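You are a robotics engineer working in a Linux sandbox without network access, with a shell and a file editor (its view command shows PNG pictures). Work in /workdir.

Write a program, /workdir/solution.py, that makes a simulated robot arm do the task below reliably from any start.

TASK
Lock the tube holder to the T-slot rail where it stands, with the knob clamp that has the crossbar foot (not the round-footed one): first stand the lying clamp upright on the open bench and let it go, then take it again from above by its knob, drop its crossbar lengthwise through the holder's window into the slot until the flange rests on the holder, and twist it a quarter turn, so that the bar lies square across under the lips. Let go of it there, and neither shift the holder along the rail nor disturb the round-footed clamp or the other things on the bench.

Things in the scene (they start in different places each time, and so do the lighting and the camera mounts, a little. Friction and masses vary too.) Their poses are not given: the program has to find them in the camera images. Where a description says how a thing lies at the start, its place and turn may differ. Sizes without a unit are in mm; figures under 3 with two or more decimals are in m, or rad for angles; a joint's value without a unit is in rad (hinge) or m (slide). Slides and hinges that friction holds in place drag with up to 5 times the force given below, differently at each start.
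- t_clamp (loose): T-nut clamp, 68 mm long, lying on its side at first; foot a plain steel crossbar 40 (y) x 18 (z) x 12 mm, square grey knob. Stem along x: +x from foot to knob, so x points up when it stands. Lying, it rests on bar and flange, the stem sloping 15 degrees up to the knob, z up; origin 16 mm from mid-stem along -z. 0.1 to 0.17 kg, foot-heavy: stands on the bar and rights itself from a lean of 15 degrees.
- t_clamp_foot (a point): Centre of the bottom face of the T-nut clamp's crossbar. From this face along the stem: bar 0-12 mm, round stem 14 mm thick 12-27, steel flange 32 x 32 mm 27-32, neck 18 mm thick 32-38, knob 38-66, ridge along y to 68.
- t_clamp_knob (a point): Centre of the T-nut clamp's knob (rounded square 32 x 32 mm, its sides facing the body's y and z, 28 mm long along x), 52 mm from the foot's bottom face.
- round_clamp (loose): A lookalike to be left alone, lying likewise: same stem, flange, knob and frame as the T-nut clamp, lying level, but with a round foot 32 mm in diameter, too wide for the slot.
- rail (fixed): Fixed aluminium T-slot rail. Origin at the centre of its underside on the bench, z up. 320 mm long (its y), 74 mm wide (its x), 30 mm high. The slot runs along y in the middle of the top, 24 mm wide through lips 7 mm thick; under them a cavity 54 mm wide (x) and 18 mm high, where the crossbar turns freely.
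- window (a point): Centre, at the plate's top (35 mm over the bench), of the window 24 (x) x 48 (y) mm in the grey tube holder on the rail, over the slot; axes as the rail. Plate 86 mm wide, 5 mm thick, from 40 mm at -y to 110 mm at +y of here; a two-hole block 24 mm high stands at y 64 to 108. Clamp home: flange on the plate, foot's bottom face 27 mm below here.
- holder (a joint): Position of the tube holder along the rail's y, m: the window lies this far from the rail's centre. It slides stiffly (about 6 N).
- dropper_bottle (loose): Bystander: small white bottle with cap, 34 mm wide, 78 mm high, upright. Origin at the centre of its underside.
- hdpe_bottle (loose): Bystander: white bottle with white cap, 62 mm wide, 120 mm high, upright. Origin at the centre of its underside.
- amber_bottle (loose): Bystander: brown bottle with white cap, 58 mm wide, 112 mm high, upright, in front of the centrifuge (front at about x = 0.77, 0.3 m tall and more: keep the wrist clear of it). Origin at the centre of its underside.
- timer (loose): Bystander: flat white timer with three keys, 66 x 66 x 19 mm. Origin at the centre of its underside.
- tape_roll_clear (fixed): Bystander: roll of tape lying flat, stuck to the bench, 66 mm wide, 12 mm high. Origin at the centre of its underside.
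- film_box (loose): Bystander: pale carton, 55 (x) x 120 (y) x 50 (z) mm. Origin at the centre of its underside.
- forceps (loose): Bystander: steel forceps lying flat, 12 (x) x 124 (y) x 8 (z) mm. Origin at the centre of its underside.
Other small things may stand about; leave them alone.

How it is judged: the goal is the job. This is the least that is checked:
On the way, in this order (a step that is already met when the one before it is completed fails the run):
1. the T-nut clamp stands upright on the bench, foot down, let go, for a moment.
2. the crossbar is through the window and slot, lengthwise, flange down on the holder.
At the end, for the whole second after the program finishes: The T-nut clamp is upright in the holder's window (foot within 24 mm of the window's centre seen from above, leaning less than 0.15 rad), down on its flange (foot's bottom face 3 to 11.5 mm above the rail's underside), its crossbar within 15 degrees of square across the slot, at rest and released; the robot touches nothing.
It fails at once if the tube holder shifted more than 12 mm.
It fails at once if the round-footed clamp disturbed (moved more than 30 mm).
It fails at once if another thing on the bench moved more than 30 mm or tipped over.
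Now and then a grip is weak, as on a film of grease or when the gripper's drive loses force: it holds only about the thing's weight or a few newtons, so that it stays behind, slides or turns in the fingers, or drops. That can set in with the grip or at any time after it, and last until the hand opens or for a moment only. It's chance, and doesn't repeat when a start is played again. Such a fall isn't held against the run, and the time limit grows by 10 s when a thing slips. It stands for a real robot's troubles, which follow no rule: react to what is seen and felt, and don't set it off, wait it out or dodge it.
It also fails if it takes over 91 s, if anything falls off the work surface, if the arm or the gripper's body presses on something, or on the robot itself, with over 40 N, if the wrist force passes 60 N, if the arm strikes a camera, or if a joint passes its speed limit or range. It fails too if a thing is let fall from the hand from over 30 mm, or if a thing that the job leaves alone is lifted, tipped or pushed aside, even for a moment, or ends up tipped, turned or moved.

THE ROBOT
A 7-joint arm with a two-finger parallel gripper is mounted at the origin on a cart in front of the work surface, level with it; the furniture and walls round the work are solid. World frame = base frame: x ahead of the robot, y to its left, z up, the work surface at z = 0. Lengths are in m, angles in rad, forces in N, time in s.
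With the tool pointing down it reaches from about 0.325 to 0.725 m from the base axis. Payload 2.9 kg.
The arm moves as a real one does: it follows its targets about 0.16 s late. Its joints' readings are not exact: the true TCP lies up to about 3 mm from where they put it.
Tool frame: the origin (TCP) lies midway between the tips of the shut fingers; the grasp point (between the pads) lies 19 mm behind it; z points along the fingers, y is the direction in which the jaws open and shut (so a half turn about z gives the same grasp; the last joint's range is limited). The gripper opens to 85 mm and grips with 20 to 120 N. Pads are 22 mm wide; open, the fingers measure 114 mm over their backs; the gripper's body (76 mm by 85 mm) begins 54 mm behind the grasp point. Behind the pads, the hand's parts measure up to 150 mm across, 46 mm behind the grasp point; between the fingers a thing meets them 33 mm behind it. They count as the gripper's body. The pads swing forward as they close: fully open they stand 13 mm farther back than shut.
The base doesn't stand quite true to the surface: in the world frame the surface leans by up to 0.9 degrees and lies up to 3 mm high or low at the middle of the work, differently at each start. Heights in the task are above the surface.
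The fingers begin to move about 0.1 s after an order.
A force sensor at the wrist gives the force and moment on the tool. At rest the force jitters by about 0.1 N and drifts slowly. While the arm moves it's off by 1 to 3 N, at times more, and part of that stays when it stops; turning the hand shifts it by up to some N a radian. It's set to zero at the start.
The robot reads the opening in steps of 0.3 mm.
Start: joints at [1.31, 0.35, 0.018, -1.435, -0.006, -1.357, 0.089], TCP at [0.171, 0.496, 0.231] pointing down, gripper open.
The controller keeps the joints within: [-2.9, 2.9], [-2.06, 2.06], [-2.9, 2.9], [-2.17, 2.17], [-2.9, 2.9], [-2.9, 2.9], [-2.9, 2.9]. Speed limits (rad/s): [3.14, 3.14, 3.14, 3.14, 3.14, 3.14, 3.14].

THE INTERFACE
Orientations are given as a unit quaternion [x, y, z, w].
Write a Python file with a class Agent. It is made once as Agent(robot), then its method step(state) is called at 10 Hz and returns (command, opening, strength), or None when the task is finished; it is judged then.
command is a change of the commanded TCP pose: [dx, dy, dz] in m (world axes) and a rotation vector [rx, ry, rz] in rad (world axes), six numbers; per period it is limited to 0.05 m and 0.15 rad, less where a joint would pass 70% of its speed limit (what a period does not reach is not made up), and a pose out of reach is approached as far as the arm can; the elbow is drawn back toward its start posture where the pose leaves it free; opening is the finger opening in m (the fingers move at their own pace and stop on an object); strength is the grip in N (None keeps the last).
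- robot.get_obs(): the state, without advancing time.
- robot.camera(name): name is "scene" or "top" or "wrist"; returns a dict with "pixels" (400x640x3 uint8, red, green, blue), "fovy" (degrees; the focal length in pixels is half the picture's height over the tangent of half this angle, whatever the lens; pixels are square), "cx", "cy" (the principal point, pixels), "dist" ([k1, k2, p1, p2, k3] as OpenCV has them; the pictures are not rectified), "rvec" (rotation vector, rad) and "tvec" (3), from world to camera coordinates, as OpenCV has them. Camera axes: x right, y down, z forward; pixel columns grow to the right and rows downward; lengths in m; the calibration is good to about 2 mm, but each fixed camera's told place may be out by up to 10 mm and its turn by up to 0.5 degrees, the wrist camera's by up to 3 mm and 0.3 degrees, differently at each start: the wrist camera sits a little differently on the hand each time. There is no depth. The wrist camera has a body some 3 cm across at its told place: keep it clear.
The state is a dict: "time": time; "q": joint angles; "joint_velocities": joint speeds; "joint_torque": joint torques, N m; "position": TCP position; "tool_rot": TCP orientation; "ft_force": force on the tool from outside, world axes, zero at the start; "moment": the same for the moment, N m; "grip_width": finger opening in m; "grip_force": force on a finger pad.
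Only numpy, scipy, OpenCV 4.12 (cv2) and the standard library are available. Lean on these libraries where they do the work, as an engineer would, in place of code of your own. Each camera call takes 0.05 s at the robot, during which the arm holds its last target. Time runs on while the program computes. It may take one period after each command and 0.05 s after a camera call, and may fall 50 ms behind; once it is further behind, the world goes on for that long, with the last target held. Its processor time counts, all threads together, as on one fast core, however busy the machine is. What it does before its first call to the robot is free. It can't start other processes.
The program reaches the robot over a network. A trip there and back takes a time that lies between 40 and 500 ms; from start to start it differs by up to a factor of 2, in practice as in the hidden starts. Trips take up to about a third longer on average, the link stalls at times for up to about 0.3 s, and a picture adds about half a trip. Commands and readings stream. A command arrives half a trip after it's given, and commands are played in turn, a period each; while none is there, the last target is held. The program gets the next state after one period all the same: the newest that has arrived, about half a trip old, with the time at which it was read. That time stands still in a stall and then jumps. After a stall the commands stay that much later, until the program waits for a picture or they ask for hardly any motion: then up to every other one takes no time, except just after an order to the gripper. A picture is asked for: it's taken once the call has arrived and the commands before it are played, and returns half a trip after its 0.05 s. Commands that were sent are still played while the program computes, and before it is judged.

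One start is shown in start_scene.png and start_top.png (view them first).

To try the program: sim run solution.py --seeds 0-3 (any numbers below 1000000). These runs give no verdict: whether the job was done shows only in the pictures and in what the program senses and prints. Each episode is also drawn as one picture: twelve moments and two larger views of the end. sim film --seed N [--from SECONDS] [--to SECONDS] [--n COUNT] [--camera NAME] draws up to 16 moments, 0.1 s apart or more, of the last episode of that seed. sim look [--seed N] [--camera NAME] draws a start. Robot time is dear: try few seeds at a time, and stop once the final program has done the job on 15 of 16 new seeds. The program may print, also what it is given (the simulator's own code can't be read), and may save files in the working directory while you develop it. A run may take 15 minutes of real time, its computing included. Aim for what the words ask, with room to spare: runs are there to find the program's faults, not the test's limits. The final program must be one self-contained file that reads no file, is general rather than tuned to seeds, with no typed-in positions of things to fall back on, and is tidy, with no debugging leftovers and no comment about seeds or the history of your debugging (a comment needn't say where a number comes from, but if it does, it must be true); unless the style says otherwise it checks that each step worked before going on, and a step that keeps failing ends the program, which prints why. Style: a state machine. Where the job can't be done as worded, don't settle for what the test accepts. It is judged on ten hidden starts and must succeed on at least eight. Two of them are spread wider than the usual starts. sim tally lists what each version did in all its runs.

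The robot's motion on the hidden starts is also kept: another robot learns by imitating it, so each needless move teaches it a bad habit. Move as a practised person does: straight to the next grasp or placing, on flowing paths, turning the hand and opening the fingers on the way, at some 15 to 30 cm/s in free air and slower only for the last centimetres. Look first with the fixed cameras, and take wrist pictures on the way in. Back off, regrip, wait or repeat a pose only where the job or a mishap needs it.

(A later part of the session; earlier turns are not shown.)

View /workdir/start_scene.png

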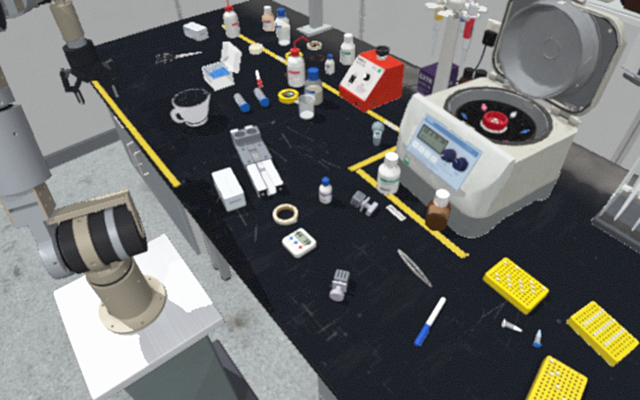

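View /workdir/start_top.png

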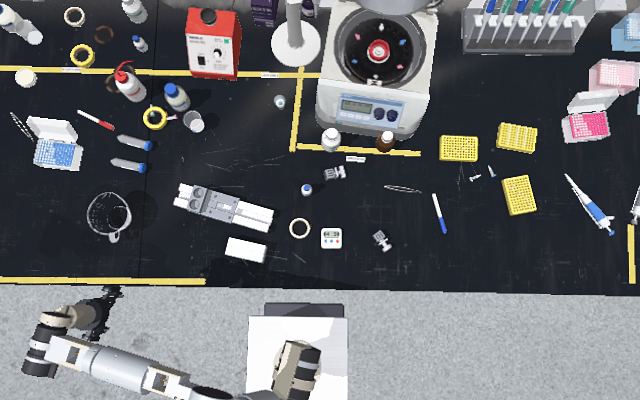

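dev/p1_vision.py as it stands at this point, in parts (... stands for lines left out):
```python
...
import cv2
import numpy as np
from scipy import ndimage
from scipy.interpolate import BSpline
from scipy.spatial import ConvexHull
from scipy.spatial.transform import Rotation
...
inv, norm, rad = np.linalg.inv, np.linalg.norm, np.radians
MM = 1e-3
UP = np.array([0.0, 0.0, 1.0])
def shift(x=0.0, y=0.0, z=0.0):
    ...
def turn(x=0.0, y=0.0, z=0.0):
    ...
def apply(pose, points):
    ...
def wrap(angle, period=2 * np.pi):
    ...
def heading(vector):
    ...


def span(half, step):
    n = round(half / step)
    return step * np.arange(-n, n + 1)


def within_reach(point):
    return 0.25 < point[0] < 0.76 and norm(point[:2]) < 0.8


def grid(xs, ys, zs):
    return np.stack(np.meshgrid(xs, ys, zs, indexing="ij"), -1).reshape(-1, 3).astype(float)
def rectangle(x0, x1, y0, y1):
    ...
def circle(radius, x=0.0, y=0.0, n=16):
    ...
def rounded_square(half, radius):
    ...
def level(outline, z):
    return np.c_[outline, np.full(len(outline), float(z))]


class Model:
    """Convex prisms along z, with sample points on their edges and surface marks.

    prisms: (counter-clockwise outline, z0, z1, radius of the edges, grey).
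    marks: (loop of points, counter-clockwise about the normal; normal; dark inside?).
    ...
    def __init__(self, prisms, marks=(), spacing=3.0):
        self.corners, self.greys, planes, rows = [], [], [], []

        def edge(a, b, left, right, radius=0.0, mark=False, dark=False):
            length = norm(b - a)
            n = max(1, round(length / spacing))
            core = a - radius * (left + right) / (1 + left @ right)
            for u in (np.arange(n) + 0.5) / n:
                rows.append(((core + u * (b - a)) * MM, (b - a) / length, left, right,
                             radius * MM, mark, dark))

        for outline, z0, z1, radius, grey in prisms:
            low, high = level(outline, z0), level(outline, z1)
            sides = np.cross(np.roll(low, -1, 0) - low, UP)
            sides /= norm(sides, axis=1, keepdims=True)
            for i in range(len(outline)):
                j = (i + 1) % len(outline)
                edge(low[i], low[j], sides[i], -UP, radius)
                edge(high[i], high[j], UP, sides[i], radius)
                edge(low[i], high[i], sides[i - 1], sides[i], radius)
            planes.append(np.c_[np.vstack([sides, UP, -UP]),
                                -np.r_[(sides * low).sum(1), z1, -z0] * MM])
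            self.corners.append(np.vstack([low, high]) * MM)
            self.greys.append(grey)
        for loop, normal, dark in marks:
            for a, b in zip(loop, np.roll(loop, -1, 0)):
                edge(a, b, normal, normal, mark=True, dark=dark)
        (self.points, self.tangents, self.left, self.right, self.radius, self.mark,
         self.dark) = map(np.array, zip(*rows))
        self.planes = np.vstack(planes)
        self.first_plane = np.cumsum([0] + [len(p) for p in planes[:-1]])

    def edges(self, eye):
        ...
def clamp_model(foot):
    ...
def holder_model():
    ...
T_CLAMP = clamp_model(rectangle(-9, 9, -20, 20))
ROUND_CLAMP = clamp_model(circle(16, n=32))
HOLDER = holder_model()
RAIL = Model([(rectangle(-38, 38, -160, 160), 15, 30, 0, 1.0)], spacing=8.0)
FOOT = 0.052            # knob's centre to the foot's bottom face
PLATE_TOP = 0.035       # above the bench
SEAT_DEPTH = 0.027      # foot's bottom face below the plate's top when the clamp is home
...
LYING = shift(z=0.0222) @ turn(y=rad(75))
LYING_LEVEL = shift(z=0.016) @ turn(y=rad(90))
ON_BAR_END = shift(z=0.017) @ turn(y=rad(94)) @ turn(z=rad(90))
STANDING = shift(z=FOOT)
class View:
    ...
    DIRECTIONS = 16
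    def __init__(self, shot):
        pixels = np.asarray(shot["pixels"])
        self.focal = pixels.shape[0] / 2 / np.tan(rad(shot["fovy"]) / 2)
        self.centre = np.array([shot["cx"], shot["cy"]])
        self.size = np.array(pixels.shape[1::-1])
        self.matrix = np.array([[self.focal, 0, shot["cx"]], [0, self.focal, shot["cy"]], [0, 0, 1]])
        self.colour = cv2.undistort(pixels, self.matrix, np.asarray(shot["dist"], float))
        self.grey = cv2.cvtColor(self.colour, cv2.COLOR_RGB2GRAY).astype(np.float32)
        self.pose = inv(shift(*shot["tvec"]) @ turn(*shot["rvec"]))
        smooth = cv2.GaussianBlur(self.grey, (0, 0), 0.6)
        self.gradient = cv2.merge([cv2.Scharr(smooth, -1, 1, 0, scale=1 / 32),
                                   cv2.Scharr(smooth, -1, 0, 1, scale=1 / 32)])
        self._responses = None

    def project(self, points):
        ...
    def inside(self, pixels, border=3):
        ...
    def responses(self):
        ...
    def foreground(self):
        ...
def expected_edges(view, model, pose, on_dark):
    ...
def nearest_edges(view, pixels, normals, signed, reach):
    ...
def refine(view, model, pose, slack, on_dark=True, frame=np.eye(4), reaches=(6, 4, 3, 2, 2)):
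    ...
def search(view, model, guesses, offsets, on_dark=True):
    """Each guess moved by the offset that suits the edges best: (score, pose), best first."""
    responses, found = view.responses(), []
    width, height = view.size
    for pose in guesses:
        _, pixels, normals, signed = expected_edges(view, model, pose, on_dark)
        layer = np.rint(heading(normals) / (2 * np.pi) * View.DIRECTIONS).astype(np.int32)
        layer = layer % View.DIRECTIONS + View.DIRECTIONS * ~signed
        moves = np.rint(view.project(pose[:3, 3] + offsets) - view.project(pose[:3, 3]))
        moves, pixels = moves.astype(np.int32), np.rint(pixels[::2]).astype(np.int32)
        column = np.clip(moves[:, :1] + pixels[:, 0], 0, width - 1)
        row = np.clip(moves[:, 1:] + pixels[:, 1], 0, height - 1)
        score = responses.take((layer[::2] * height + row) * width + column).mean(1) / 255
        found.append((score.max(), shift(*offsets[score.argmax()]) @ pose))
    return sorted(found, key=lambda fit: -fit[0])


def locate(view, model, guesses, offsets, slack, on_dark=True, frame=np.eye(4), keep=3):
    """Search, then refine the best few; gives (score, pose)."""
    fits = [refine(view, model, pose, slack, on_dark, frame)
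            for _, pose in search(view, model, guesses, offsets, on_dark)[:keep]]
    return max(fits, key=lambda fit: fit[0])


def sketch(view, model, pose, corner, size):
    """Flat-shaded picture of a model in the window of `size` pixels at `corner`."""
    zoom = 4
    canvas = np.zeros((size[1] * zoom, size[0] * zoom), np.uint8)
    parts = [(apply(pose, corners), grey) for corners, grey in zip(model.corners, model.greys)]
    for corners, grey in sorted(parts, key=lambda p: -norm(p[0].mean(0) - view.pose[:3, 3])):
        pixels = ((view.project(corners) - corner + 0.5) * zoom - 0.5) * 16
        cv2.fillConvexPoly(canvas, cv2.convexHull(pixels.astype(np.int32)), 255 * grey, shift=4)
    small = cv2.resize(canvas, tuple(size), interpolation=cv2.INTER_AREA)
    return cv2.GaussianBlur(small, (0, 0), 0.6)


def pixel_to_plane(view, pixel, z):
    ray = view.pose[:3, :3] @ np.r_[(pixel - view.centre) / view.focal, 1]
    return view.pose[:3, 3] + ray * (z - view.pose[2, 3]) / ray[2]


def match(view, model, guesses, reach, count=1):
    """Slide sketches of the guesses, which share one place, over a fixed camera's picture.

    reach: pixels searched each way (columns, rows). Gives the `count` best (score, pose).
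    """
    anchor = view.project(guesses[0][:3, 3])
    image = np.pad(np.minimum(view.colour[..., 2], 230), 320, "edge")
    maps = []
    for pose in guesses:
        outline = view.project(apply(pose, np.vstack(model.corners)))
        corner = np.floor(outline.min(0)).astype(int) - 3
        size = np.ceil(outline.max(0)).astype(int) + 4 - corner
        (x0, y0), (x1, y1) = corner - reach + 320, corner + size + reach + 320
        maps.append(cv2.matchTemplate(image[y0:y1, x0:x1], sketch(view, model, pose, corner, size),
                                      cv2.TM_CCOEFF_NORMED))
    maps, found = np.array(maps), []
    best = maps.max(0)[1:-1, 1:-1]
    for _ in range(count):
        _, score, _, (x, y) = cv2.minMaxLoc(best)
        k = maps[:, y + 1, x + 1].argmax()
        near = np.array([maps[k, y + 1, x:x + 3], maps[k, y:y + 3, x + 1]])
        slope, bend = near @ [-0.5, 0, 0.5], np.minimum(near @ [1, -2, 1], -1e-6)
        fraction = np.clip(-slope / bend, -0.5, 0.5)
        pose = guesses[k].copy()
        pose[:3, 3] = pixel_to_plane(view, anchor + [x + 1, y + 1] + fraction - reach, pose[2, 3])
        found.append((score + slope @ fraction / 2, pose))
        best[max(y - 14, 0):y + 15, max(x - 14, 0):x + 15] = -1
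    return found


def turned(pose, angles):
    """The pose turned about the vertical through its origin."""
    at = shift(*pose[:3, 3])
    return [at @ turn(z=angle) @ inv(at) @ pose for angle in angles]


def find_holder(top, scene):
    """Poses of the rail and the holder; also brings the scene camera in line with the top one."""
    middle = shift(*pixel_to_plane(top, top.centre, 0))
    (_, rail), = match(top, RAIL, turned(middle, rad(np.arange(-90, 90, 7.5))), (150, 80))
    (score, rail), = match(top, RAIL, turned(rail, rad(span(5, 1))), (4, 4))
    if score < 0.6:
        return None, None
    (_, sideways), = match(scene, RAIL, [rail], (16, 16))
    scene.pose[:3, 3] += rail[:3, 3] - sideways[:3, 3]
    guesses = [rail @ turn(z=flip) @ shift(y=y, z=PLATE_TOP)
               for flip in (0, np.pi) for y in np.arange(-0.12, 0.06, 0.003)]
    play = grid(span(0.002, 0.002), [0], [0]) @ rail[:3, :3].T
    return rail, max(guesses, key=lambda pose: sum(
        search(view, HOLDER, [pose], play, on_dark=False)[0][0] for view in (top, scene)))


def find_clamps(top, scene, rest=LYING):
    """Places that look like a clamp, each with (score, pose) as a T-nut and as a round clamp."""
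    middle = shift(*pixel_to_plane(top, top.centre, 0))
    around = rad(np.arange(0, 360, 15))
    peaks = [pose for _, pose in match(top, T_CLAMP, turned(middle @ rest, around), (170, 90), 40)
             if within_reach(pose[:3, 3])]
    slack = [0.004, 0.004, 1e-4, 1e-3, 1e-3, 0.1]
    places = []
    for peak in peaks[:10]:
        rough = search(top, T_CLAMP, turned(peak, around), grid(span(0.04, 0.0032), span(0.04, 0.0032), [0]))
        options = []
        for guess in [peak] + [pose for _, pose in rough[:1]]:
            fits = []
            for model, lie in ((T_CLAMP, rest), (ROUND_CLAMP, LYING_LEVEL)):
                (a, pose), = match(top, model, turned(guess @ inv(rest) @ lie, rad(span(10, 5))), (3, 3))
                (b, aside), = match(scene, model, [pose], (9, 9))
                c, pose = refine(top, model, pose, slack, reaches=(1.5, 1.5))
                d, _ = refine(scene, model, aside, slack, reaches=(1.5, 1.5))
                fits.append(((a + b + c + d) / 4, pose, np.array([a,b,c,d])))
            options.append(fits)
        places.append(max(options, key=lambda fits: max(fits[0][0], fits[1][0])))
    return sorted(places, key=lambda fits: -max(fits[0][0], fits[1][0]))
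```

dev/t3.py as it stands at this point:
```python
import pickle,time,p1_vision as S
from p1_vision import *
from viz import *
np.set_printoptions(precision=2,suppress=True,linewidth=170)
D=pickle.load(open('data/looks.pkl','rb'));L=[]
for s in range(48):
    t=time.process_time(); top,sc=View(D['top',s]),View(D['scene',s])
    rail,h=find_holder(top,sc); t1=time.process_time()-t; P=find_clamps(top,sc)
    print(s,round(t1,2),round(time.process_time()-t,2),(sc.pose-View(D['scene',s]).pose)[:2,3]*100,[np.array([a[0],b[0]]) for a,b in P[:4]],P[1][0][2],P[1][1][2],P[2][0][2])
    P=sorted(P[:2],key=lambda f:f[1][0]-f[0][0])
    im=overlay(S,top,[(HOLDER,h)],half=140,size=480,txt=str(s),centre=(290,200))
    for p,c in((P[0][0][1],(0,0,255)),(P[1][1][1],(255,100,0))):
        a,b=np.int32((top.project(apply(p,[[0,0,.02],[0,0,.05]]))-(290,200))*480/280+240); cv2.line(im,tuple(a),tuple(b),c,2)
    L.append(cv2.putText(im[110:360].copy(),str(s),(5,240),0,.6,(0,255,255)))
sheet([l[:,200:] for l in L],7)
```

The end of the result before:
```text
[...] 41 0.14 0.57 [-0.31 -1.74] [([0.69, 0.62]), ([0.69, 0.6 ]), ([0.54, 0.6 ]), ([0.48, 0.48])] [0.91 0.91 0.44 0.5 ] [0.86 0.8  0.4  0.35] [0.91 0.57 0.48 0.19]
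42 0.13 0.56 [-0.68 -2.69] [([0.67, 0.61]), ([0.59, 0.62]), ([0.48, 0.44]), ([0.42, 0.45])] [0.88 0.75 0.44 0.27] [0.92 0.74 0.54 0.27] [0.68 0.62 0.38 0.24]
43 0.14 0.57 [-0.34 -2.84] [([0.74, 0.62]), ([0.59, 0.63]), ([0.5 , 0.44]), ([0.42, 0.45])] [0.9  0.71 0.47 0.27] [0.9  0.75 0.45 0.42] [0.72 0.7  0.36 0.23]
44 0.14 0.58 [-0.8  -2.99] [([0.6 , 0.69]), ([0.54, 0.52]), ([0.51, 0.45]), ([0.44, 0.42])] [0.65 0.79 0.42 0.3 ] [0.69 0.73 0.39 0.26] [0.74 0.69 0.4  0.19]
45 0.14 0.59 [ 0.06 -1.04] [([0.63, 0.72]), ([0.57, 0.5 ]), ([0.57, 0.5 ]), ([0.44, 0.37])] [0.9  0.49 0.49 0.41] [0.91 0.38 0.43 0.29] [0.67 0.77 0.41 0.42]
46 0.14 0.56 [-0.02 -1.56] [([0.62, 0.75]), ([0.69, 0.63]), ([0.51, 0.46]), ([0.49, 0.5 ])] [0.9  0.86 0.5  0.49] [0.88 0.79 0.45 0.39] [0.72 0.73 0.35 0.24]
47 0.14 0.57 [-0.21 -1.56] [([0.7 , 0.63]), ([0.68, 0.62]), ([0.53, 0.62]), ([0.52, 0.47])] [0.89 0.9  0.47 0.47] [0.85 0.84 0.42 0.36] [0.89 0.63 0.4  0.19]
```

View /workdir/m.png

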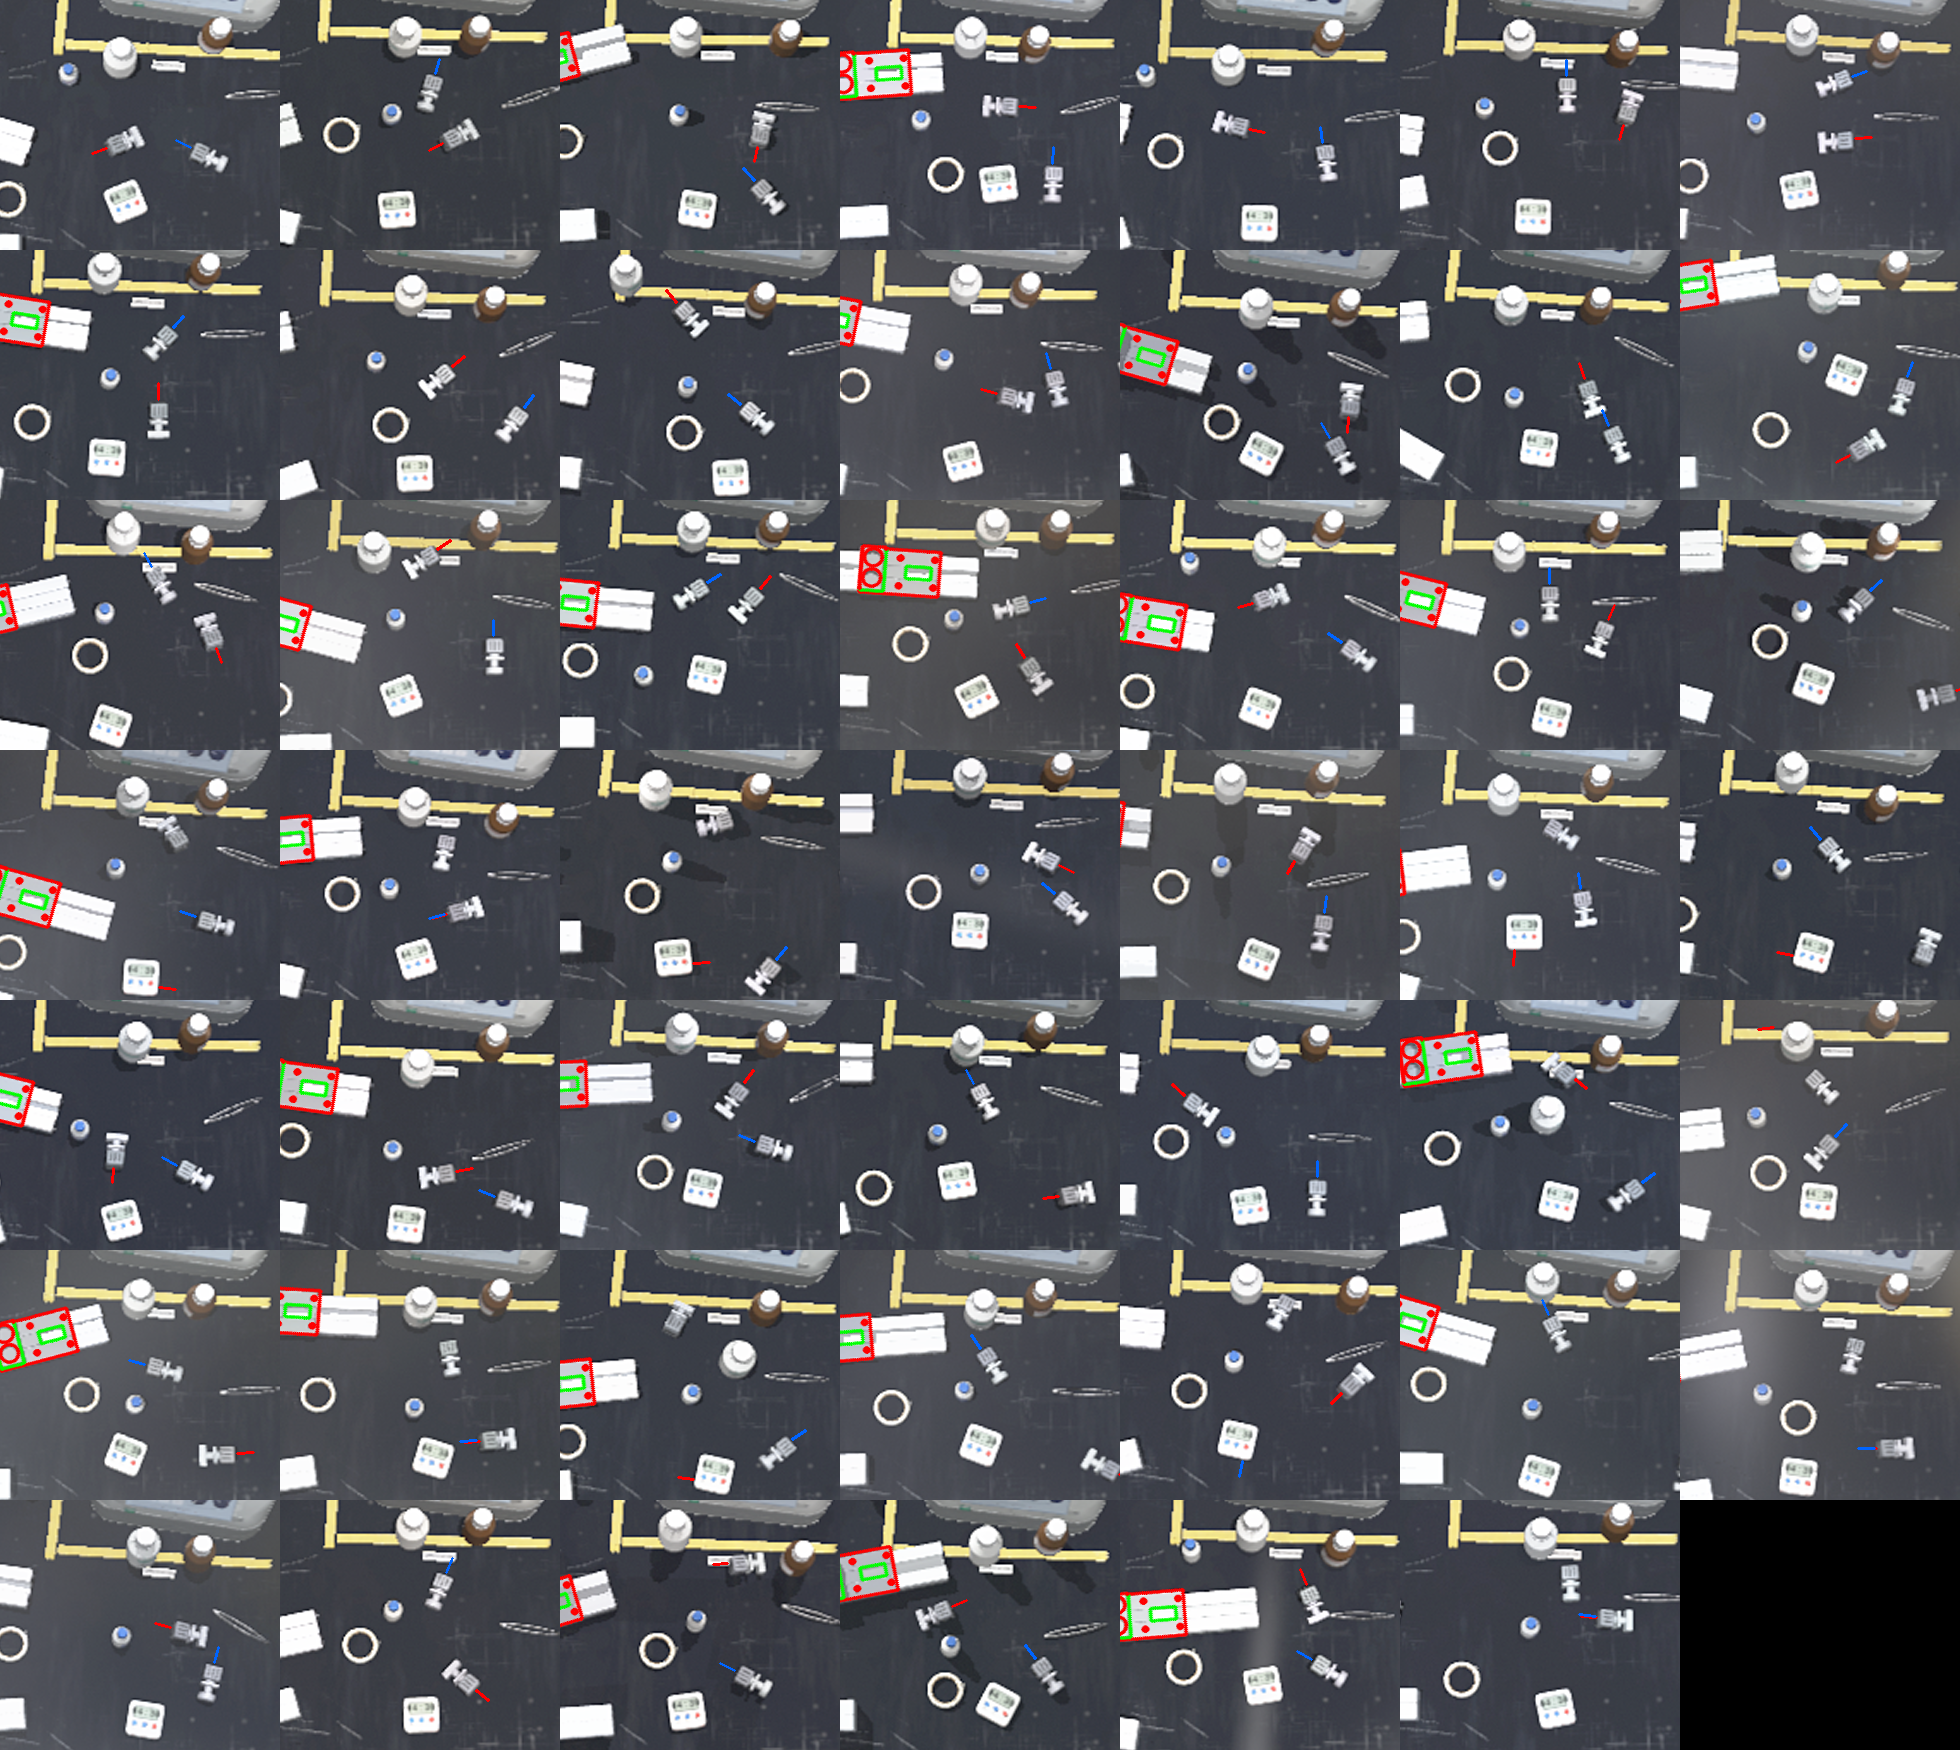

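```bash
cd /workdir; python3 - <<'E'
s=open('dev/p1_vision.py').read()
s=s.replace("self.corners, self.greys, planes, rows = [], [], [], []","self.corners, faces, planes, rows = [], [], [], []")
s=s.replace('''            self.corners.append(np.vstack([low, high]) * MM)
            self.greys.append(grey)
        for loop, normal, dark in marks:
''','''            part = len(self.corners)
            self.corners.append(np.vstack([low, high]) * MM)
            faces += [(low, -UP, grey, part), (high, UP, grey, part)]
            faces += [([low[i - 1], low[i], high[i], high[i - 1]], sides[i - 1], grey, part)
                      for i in range(len(outline))]
        for loop, normal, dark in marks:
            faces.append((loop, normal, 0.2, part))
''')
s=s.replace('''        self.planes = np.vstack(planes)
''','''        loops, *properties = zip(*faces)
        self.face_normal, self.face_grey, self.face_part = map(np.array, properties)
        self.face_points = np.vstack(loops) * MM
        self.face_start = np.cumsum([0] + [len(loop) for loop in loops])
        self.middles = np.array([corners.mean(0) for corners in self.corners])
        self.planes = np.vstack(planes)
''')
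s=s.replace("marks: (loop of points,","marks, painted with the last prism: (loop of points,").replace("counter-clockwise about the normal; normal;","counter-clockwise; normal;")
a=s.index("def sketch"); b=s.index("def pixel_to_plane")
s=s[:a]+'''CFG=dict(hp=2.5,amb=.55,n=8)
def detail(image):
    return image - cv2.GaussianBlur(image, (0, 0), CFG['hp'])


def sketch(view, model, pose):
    """Small picture of a model lit from above, and the pixel at its upper left corner."""
    zoom, points = 8, apply(pose, model.face_points)
    pixels = view.project(points)
    corner = np.floor(pixels.min(0)).astype(int) - 2
    size = np.ceil(pixels.max(0)).astype(int) + 3 - corner
    pixels = np.rint((pixels - corner + 0.5) * zoom - 0.5).astype(np.int32)
    normals, start = model.face_normal @ pose[:3, :3].T, model.face_start
    facing = ((view.pose[:3, 3] - points[start[:-1]]) * normals).sum(1) > 0
    shade = 255 * model.face_grey * (CFG['amb'] + (1-CFG['amb']) * np.maximum(normals[:, 2], 0))
    distance = norm(apply(pose, model.middles) - view.pose[:3, 3], axis=1)
    order = np.argsort(-distance[model.face_part], kind="stable")
    canvas = np.full(size[::-1] * zoom, 40, np.uint8)
    for i in order[facing[order]]:
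        cv2.fillConvexPoly(canvas, pixels[start[i]:start[i + 1]], shade[i])
    small = cv2.resize(canvas, tuple(size), interpolation=cv2.INTER_AREA)
    return cv2.GaussianBlur(small.astype(np.float32), (0, 0), 0.6), corner


'''+s[b:]
a=s.index("    image = np.pad"); b=s.index("    maps, found = np.array")
s=s[:a]+'''    maps = []
    for pose in guesses:
        template, corner = sketch(view, model, pose)
        size = np.array(template.shape[::-1])
        window = cv2.getRectSubPix(view.detail, tuple(size + 2 * np.array(reach)), corner + (size - 1) / 2)
        maps.append(cv2.matchTemplate(window, detail(template), cv2.TM_CCOEFF_NORMED))
'''+s[b:]
s=s.replace("        self._responses = None\n","        self.detail = detail(self.colour.min(2).astype(np.float32))\n        self._responses = None\n")
a=s.index("def find_holder")
s=s[:a]+'''def find_holder(top, scene):
    """Poses of the rail and the holder; also brings the scene camera in line with the top one."""
    middle = shift(*pixel_to_plane(top, top.centre, 0))
    (_, rail), = match(top, RAIL, turned(middle, rad(np.arange(-90, 90, 5))), (150, 80))
    (score, rail), = match(top, RAIL, turned(rail, rad(span(4, 1))), (6, 6))
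    guesses = [rail @ turn(z=flip) @ shift(y=y, z=PLATE_TOP)
               for flip in (0, np.pi) for y in (-0.1, -0.04, 0.02)]
    play = grid(span(0.003, 0.003), span(0.033, 0.0015), [0]) @ rail[:3, :3].T
    slack = [0.003, 0.003, 1e-4, 1e-3, 1e-3, 0.01]
    s1, holder = locate(top, HOLDER, guesses, play, slack, on_dark=False, reaches=(1.5, 1.5))
    s2, aside = locate(scene, HOLDER, [holder], grid(span(0.045, 0.003), span(0.045, 0.003), [0]),
                      slack, on_dark=False, reaches=(1.5, 1.5))
    scene.pose[:3, 3] += holder[:3, 3] - aside[:3, 3]
    CFG['dbg']=np.array([score,s1,s2])
    return rail, holder


def find_clamps(top, scene, rest=LYING):
    """Places that look like a clamp, each with (score, pose) as a T-nut and as a round clamp."""
    around = rad(np.arange(0, 360, 12))
    peaks = []
    for column in (-110, 0, 110):
        middle = shift(*pixel_to_plane(top, top.centre + [column, 0], 0))
        peaks += match(top, T_CLAMP, turned(middle @ rest, around), (56, 80), 8)
    places = []
    for _, peak in sorted(peaks, key=lambda fit: -fit[0]):
        if len(places) == CFG['n']:
            break
        if not within_reach(peak[:3, 3]) or any(gap(peak, fits[0][1]) < 0.02 for fits in places):
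            continue
        fits = []
        for model, lie in ((T_CLAMP, rest), (ROUND_CLAMP, LYING_LEVEL)):
            (score, pose), = match(top, model, turned(peak @ inv(rest) @ lie, rad(span(8, 4))), (3, 3))
            (second, _), = match(scene, model, [pose], (10, 10))
            fits.append(((score + second) / 2, pose, np.array([score,second])))
        places.append(fits)
    return sorted(places, key=lambda fits: -max(fits[0][0], fits[1][0]))
'''
s=s.replace("frame=np.eye(4), keep=3):","keep=3, **options):").replace("refine(view, model, pose, slack, on_dark, frame)","refine(view, model, pose, slack, on_dark, **options)")
s=s.replace('''def within_reach''','''def gap(a, b):
    """Distance between two poses seen from above."""
    return norm(a[:2, 3] - b[:2, 3])


def within_reach''')
open('dev/p1_vision.py','w').write(s)
s=open('dev/t3.py').read()
s=s.replace("P[1][0][2],P[1][1][2],P[2][0][2]","P[0][0][2],P[1][0][2],CFG['dbg'],h[:2,3],round(np.degrees(heading(h[:3,0])))").replace("P[:4]","P[:3]")
open('dev/t3.py','w').write(s)
E
python3 dev/t3.py | sed 's/array//g'
```

View /workdir/m.png

```text
0 0.18 0.28 [0.36 3.89] [([0.81, 0.68]), ([0.43, 0.58]), ([0.46, 0.36])] [0.89 0.73] [0.65 0.21] [0.52 0.23 0.15] [0.29 0.4 ] 0
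1 0.12 0.22 [ 0.14 -2.13] [([0.89, 0.66]), ([0.66, 0.87]), ([0.53, 0.49])] [0.86 0.93] [0.75 0.58] [0.59 0.7  0.61] [0.51 0.21] 14
2 0.12 0.22 [-0.09 -0.94] [([0.58, 0.91]), ([0.78, 0.45]), ([0.54, 0.41])] [0.68 0.48] [0.79 0.77] [0.5  0.68 0.59] [0.67 0.14] 13
3 0.12 0.21 [ 4.5 -4.5] [([0.38, 0.51]), ([0.5 , 0.44]), ([0.42, 0.36])] [0.67 0.09] [0.88 0.13] [0.47 0.18 0.  ] [ 0.28 -0.56] 179
4 0.12 0.21 [-0.2  -2.34] [([0.89, 0.57]), ([0.63, 0.88]), ([0.55, 0.36])] [0.9  0.87] [0.7  0.56] [0.57 0.68 0.59] [0.62 0.25] -15
5 0.12 0.21 [-0.24 -2.88] [([0.5 , 0.74]), ([0.56, 0.39]), ([0.47, 0.38])] [0.7 0.3] [0.78 0.34] [0.55 0.68 0.61] [0.55 0.18] -9
6 0.12 0.22 [-0.66 -2.86] [([0.85, 0.61]), ([0.55, 0.81]), ([0.51, 0.34])] [0.87 0.82] [0.73 0.37] [0.5  0.36 0.34] [0.66 0.2 ] 175
7 0.12 0.22 [ 0.1  -0.89] [([0.91, 0.67]), ([0.71, 0.89]), ([0.54, 0.49])] [0.89 0.93] [0.76 0.67] [0.56 0.7  0.7 ] [0.64 0.06] -10
8 0.13 0.22 [ 0.  -2.2] [([0.89, 0.76]), ([0.7 , 0.88]), ([0.47, 0.39])] [0.89 0.89] [0.75 0.64] [0.54 0.65 0.67] [0.62 0.27] 9
9 0.12 0.22 [-0.62 -3.95] [([0.8 , 0.55]), ([0.5 , 0.62]), ([0.55, 0.51])] [0.79 0.82] [0.65 0.34] [0.54 0.7  0.59] [0.55 0.23] -11
10 0.13 0.22 [-0.53 -1.74] [([0.9 , 0.55]), ([0.57, 0.83]), ([0.51, 0.51])] [0.86 0.94] [0.71 0.44] [0.57 0.66 0.63] [0.66 0.11] -13
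11 0.12 0.22 [ 0.01 -1.41] [([0.53, 0.86]), ([0.83, 0.5 ]), ([0.54, 0.53])] [0.67 0.38] [0.84 0.83] [0.58 0.65 0.57] [0.6  0.07] -17
12 0.12 0.22 [-0.01 -2.19] [([0.87, 0.52]), ([0.44, 0.54]), ([0.5 , 0.46])] [0.87 0.87] [0.69 0.19] [0.58 0.66 0.63] [0.64 0.21] 7
13 0.12 0.22 [-0.26 -1.9 ] [([0.92, 0.69]), ([0.71, 0.91]), ([0.51, 0.39])] [0.92 0.91] [0.76 0.66] [0.57 0.7  0.67] [0.71 0.11] 8
14 0.12 0.22 [-0.28 -1.99] [([0.85, 0.51]), ([0.51, 0.4 ]), ([0.48, 0.32])] [0.88 0.83] [0.55 0.47] [0.6  0.7  0.65] [0.6  0.14] 12
15 0.12 0.22 [ 0.44 -1.2 ] [([0.62, 0.89]), ([0.77, 0.65]), ([0.52, 0.4 ])] [0.73 0.51] [0.8  0.74] [0.59 0.69 0.66] [0.55 0.12] -16
16 0.12 0.21 [-0.18 -0.99] [([0.66, 0.89]), ([0.89, 0.76]), ([0.52, 0.41])] [0.75 0.56] [0.87 0.9 ] [0.56 0.66 0.67] [0.58 0.11] -6
17 0.12 0.22 [-0.21 -0.92] [([0.9 , 0.61]), ([0.57, 0.86]), ([0.55, 0.49])] [0.9 0.9] [0.71 0.43] [0.58 0.67 0.61] [ 0.63 -0.02] -5
18 0.12 0.22 [ 0.33 -0.58] [([0.89, 0.68]), ([0.58, 0.85]), ([0.55, 0.5 ])] [0.88 0.9 ] [0.65 0.5 ] [0.56 0.65 0.69] [0.55 0.06] -10
19 0.13 0.23 [-0.05 -1.16] [([0.91, 0.7 ]), ([0.6 , 0.88]), ([0.52, 0.39])] [0.9  0.92] [0.71 0.49] [0.56 0.66 0.69] [0.6  0.09] -15
20 0.12 0.22 [-0.45 -1.52] [([0.67, 0.83]), ([0.8 , 0.62]), ([0.56, 0.5 ])] [0.73 0.62] [0.89 0.71] [0.57 0.64 0.46] [0.7  0.16] 1
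21 0.12 0.22 [ 0.4  -0.44] [([0.52, 0.39]), ([0.51, 0.4 ]), ([0.5 , 0.48])] [0.59 0.46] [0.55 0.46] [0.53 0.69 0.67] [0.52 0.06] -15
22 0.13 0.22 [-0.01 -1.57] [([0.92, 0.64]), ([0.6 , 0.75]), ([0.51, 0.49])] [0.9  0.93] [0.74 0.47] [0.55 0.64 0.67] [0.63 0.11] 5
23 0.12 0.22 [-0.28 -1.79] [([0.87, 0.74]), ([0.54, 0.47]), ([0.54, 0.42])] [0.9  0.85] [0.55 0.52] [0.58 0.75 0.6 ] [0.6  0.29] -14
24 0.12 0.22 [-0.41 -1.55] [([0.59, 0.91]), ([0.88, 0.55]), ([0.51, 0.37])] [0.64 0.54] [0.89 0.87] [0.53 0.7  0.68] [0.66 0.22] 0
25 0.12 0.21 [ 3.52 -1.52] [([0.56, 0.44]), ([0.44, 0.54]), ([0.49, 0.36])] [0.84 0.29] [0.72 0.16] [0.45 0.16 0.15] [0.31 0.06] 1
26 0.11 0.21 [-0.18 -2.02] [([0.87, 0.54]), ([0.54, 0.41]), ([0.53, 0.38])] [0.85 0.89] [0.6  0.48] [0.61 0.66 0.64] [0.56 0.16] 7
27 0.12 0.21 [-0.52 -3.3 ] [([0.6 , 0.73]), ([0.55, 0.5 ]), ([0.5 , 0.35])] [0.7  0.51] [0.53 0.57] [0.53 0.67 0.6 ] [0.62 0.27] -7
28 0.12 0.22 [ 0.38 -0.17] [([0.56, 0.92]), ([0.87, 0.53]), ([0.52, 0.4 ])] [0.64 0.47] [0.86 0.89] [0.58 0.7  0.68] [0.6 0.1] -17
29 0.12 0.22 [ 1.88 -2.97] [([0.61, 0.49]), ([0.41, 0.58]), ([0.56, 0.51])] [0.91 0.32] [0.62 0.2 ] [0.51 0.19 0.16] [ 0.29 -0.02] 0
30 0.12 0.22 [ 1.16 -3.92] [([0.55, 0.45]), ([0.53, 0.51]), ([0.43, 0.52])] [0.91 0.19] [0.66 0.4 ] [0.47 0.18 0.15] [ 0.28 -0.38] 179
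31 0.12 0.22 [ 1.72 -2.1 ] [([0.58, 0.87]), ([0.62, 0.39]), ([0.48, 0.36])] [0.7  0.46] [0.86 0.38] [0.51 0.21 0.14] [ 0.29 -0.44] 0
32 0.12 0.22 [-0.59 -2.13] [([0.62, 0.87]), ([0.59, 0.56]), ([0.5, 0.4])] [0.67 0.56] [0.79 0.4 ] [0.56 0.7  0.65] [0.67 0.24] -7
33 0.12 0.22 [-0.26 -0.8 ] [([0.65, 0.9 ]), ([0.52, 0.39]), ([0.5 , 0.41])] [0.75 0.54] [0.59 0.45] [0.6  0.67 0.67] [0.7  0.04] 7
34 0.12 0.21 [-0.13 -1.52] [([0.89, 0.74]), ([0.59, 0.89]), ([0.53, 0.38])] [0.87 0.91] [0.71 0.48] [0.58 0.68 0.64] [0.52 0.18] 5
35 0.12 0.22 [-0.09 -1.19] [([0.55, 0.89]), ([0.87, 0.57]), ([0.53, 0.38])] [0.61 0.48] [0.9  0.84] [0.53 0.68 0.66] [0.63 0.03] 15
36 0.13 0.22 [-0.3  -1.01] [([0.92, 0.59]), ([0.56, 0.85]), ([0.53, 0.4 ])] [0.89 0.95] [0.71 0.41] [0.55 0.67 0.69] [0.69 0.11] -4
37 0.12 0.22 [ 0.26 -0.27] [([0.66, 0.91]), ([0.59, 0.41]), ([0.55, 0.5 ])] [0.76 0.56] [0.69 0.49] [0.61 0.65 0.64] [0.54 0.12] 6
38 0.12 0.22 [-0.17 -1.47] [([0.84, 0.56]), ([0.62, 0.82]), ([0.5 , 0.39])] [0.94 0.74] [0.71 0.52] [0.59 0.62 0.63] [0.64 0.12] 4
39 0.13 0.23 [-0.32 -2.34] [([0.87, 0.67]), ([0.49, 0.4 ]), ([0.48, 0.39])] [0.89 0.85] [0.51 0.46] [0.45 0.35 0.3 ] [0.65 0.21] 172
40 0.12 0.22 [-0.07 -1.76] [([0.92, 0.65]), ([0.53, 0.41]), ([0.53, 0.38])] [0.9  0.93] [0.54 0.53] [0.52 0.67 0.69] [0.65 0.12] -16
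41 0.12 0.21 [-0.21 -1.29] [([0.9 , 0.64]), ([0.52, 0.76]), ([0.53, 0.4 ])] [0.87 0.92] [0.73 0.31] [0.54 0.67 0.65] [0.59 0.17] 11
42 0.12 0.21 [0.02 0.22] [([0.89, 0.6 ]), ([0.63, 0.88]), ([0.53, 0.41])] [0.87 0.92] [0.72 0.55] [0.46 0.3  0.38] [0.66 0.25] 171
43 0.13 0.22 [-0.07 -2.52] [([0.82, 0.5 ]), ([0.65, 0.81]), ([0.5 , 0.48])] [0.85 0.8 ] [0.73 0.56] [0.59 0.71 0.68] [0.51 0.2 ] 11
44 0.13 0.23 [-0.34 -2.36] [([0.62, 0.92]), ([0.71, 0.46]), ([0.53, 0.56])] [0.69 0.55] [0.67 0.75] [0.6  0.66 0.63] [0.59 0.15] 16
45 0.13 0.22 [ 0.08 -0.4 ] [([0.51, 0.87]), ([0.68, 0.58]), ([0.58, 0.4 ])] [0.67 0.35] [0.88 0.48] [0.56 0.65 0.61] [0.67 0.06] 10
46 0.13 0.22 [ 0.17 -1.38] [([0.57, 0.9 ]), ([0.85, 0.56]), ([0.56, 0.5 ])] [0.63 0.5 ] [0.85 0.85] [0.64 0.68 0.69] [0.56 0.06] 4
47 0.13 0.22 [ 0.01 -1.37] [([0.91, 0.62]), ([0.57, 0.76]), ([0.56, 0.51])] [0.9  0.92] [0.73 0.41] [0.57 0.7  0.7 ] [0.6  0.32] -14
```

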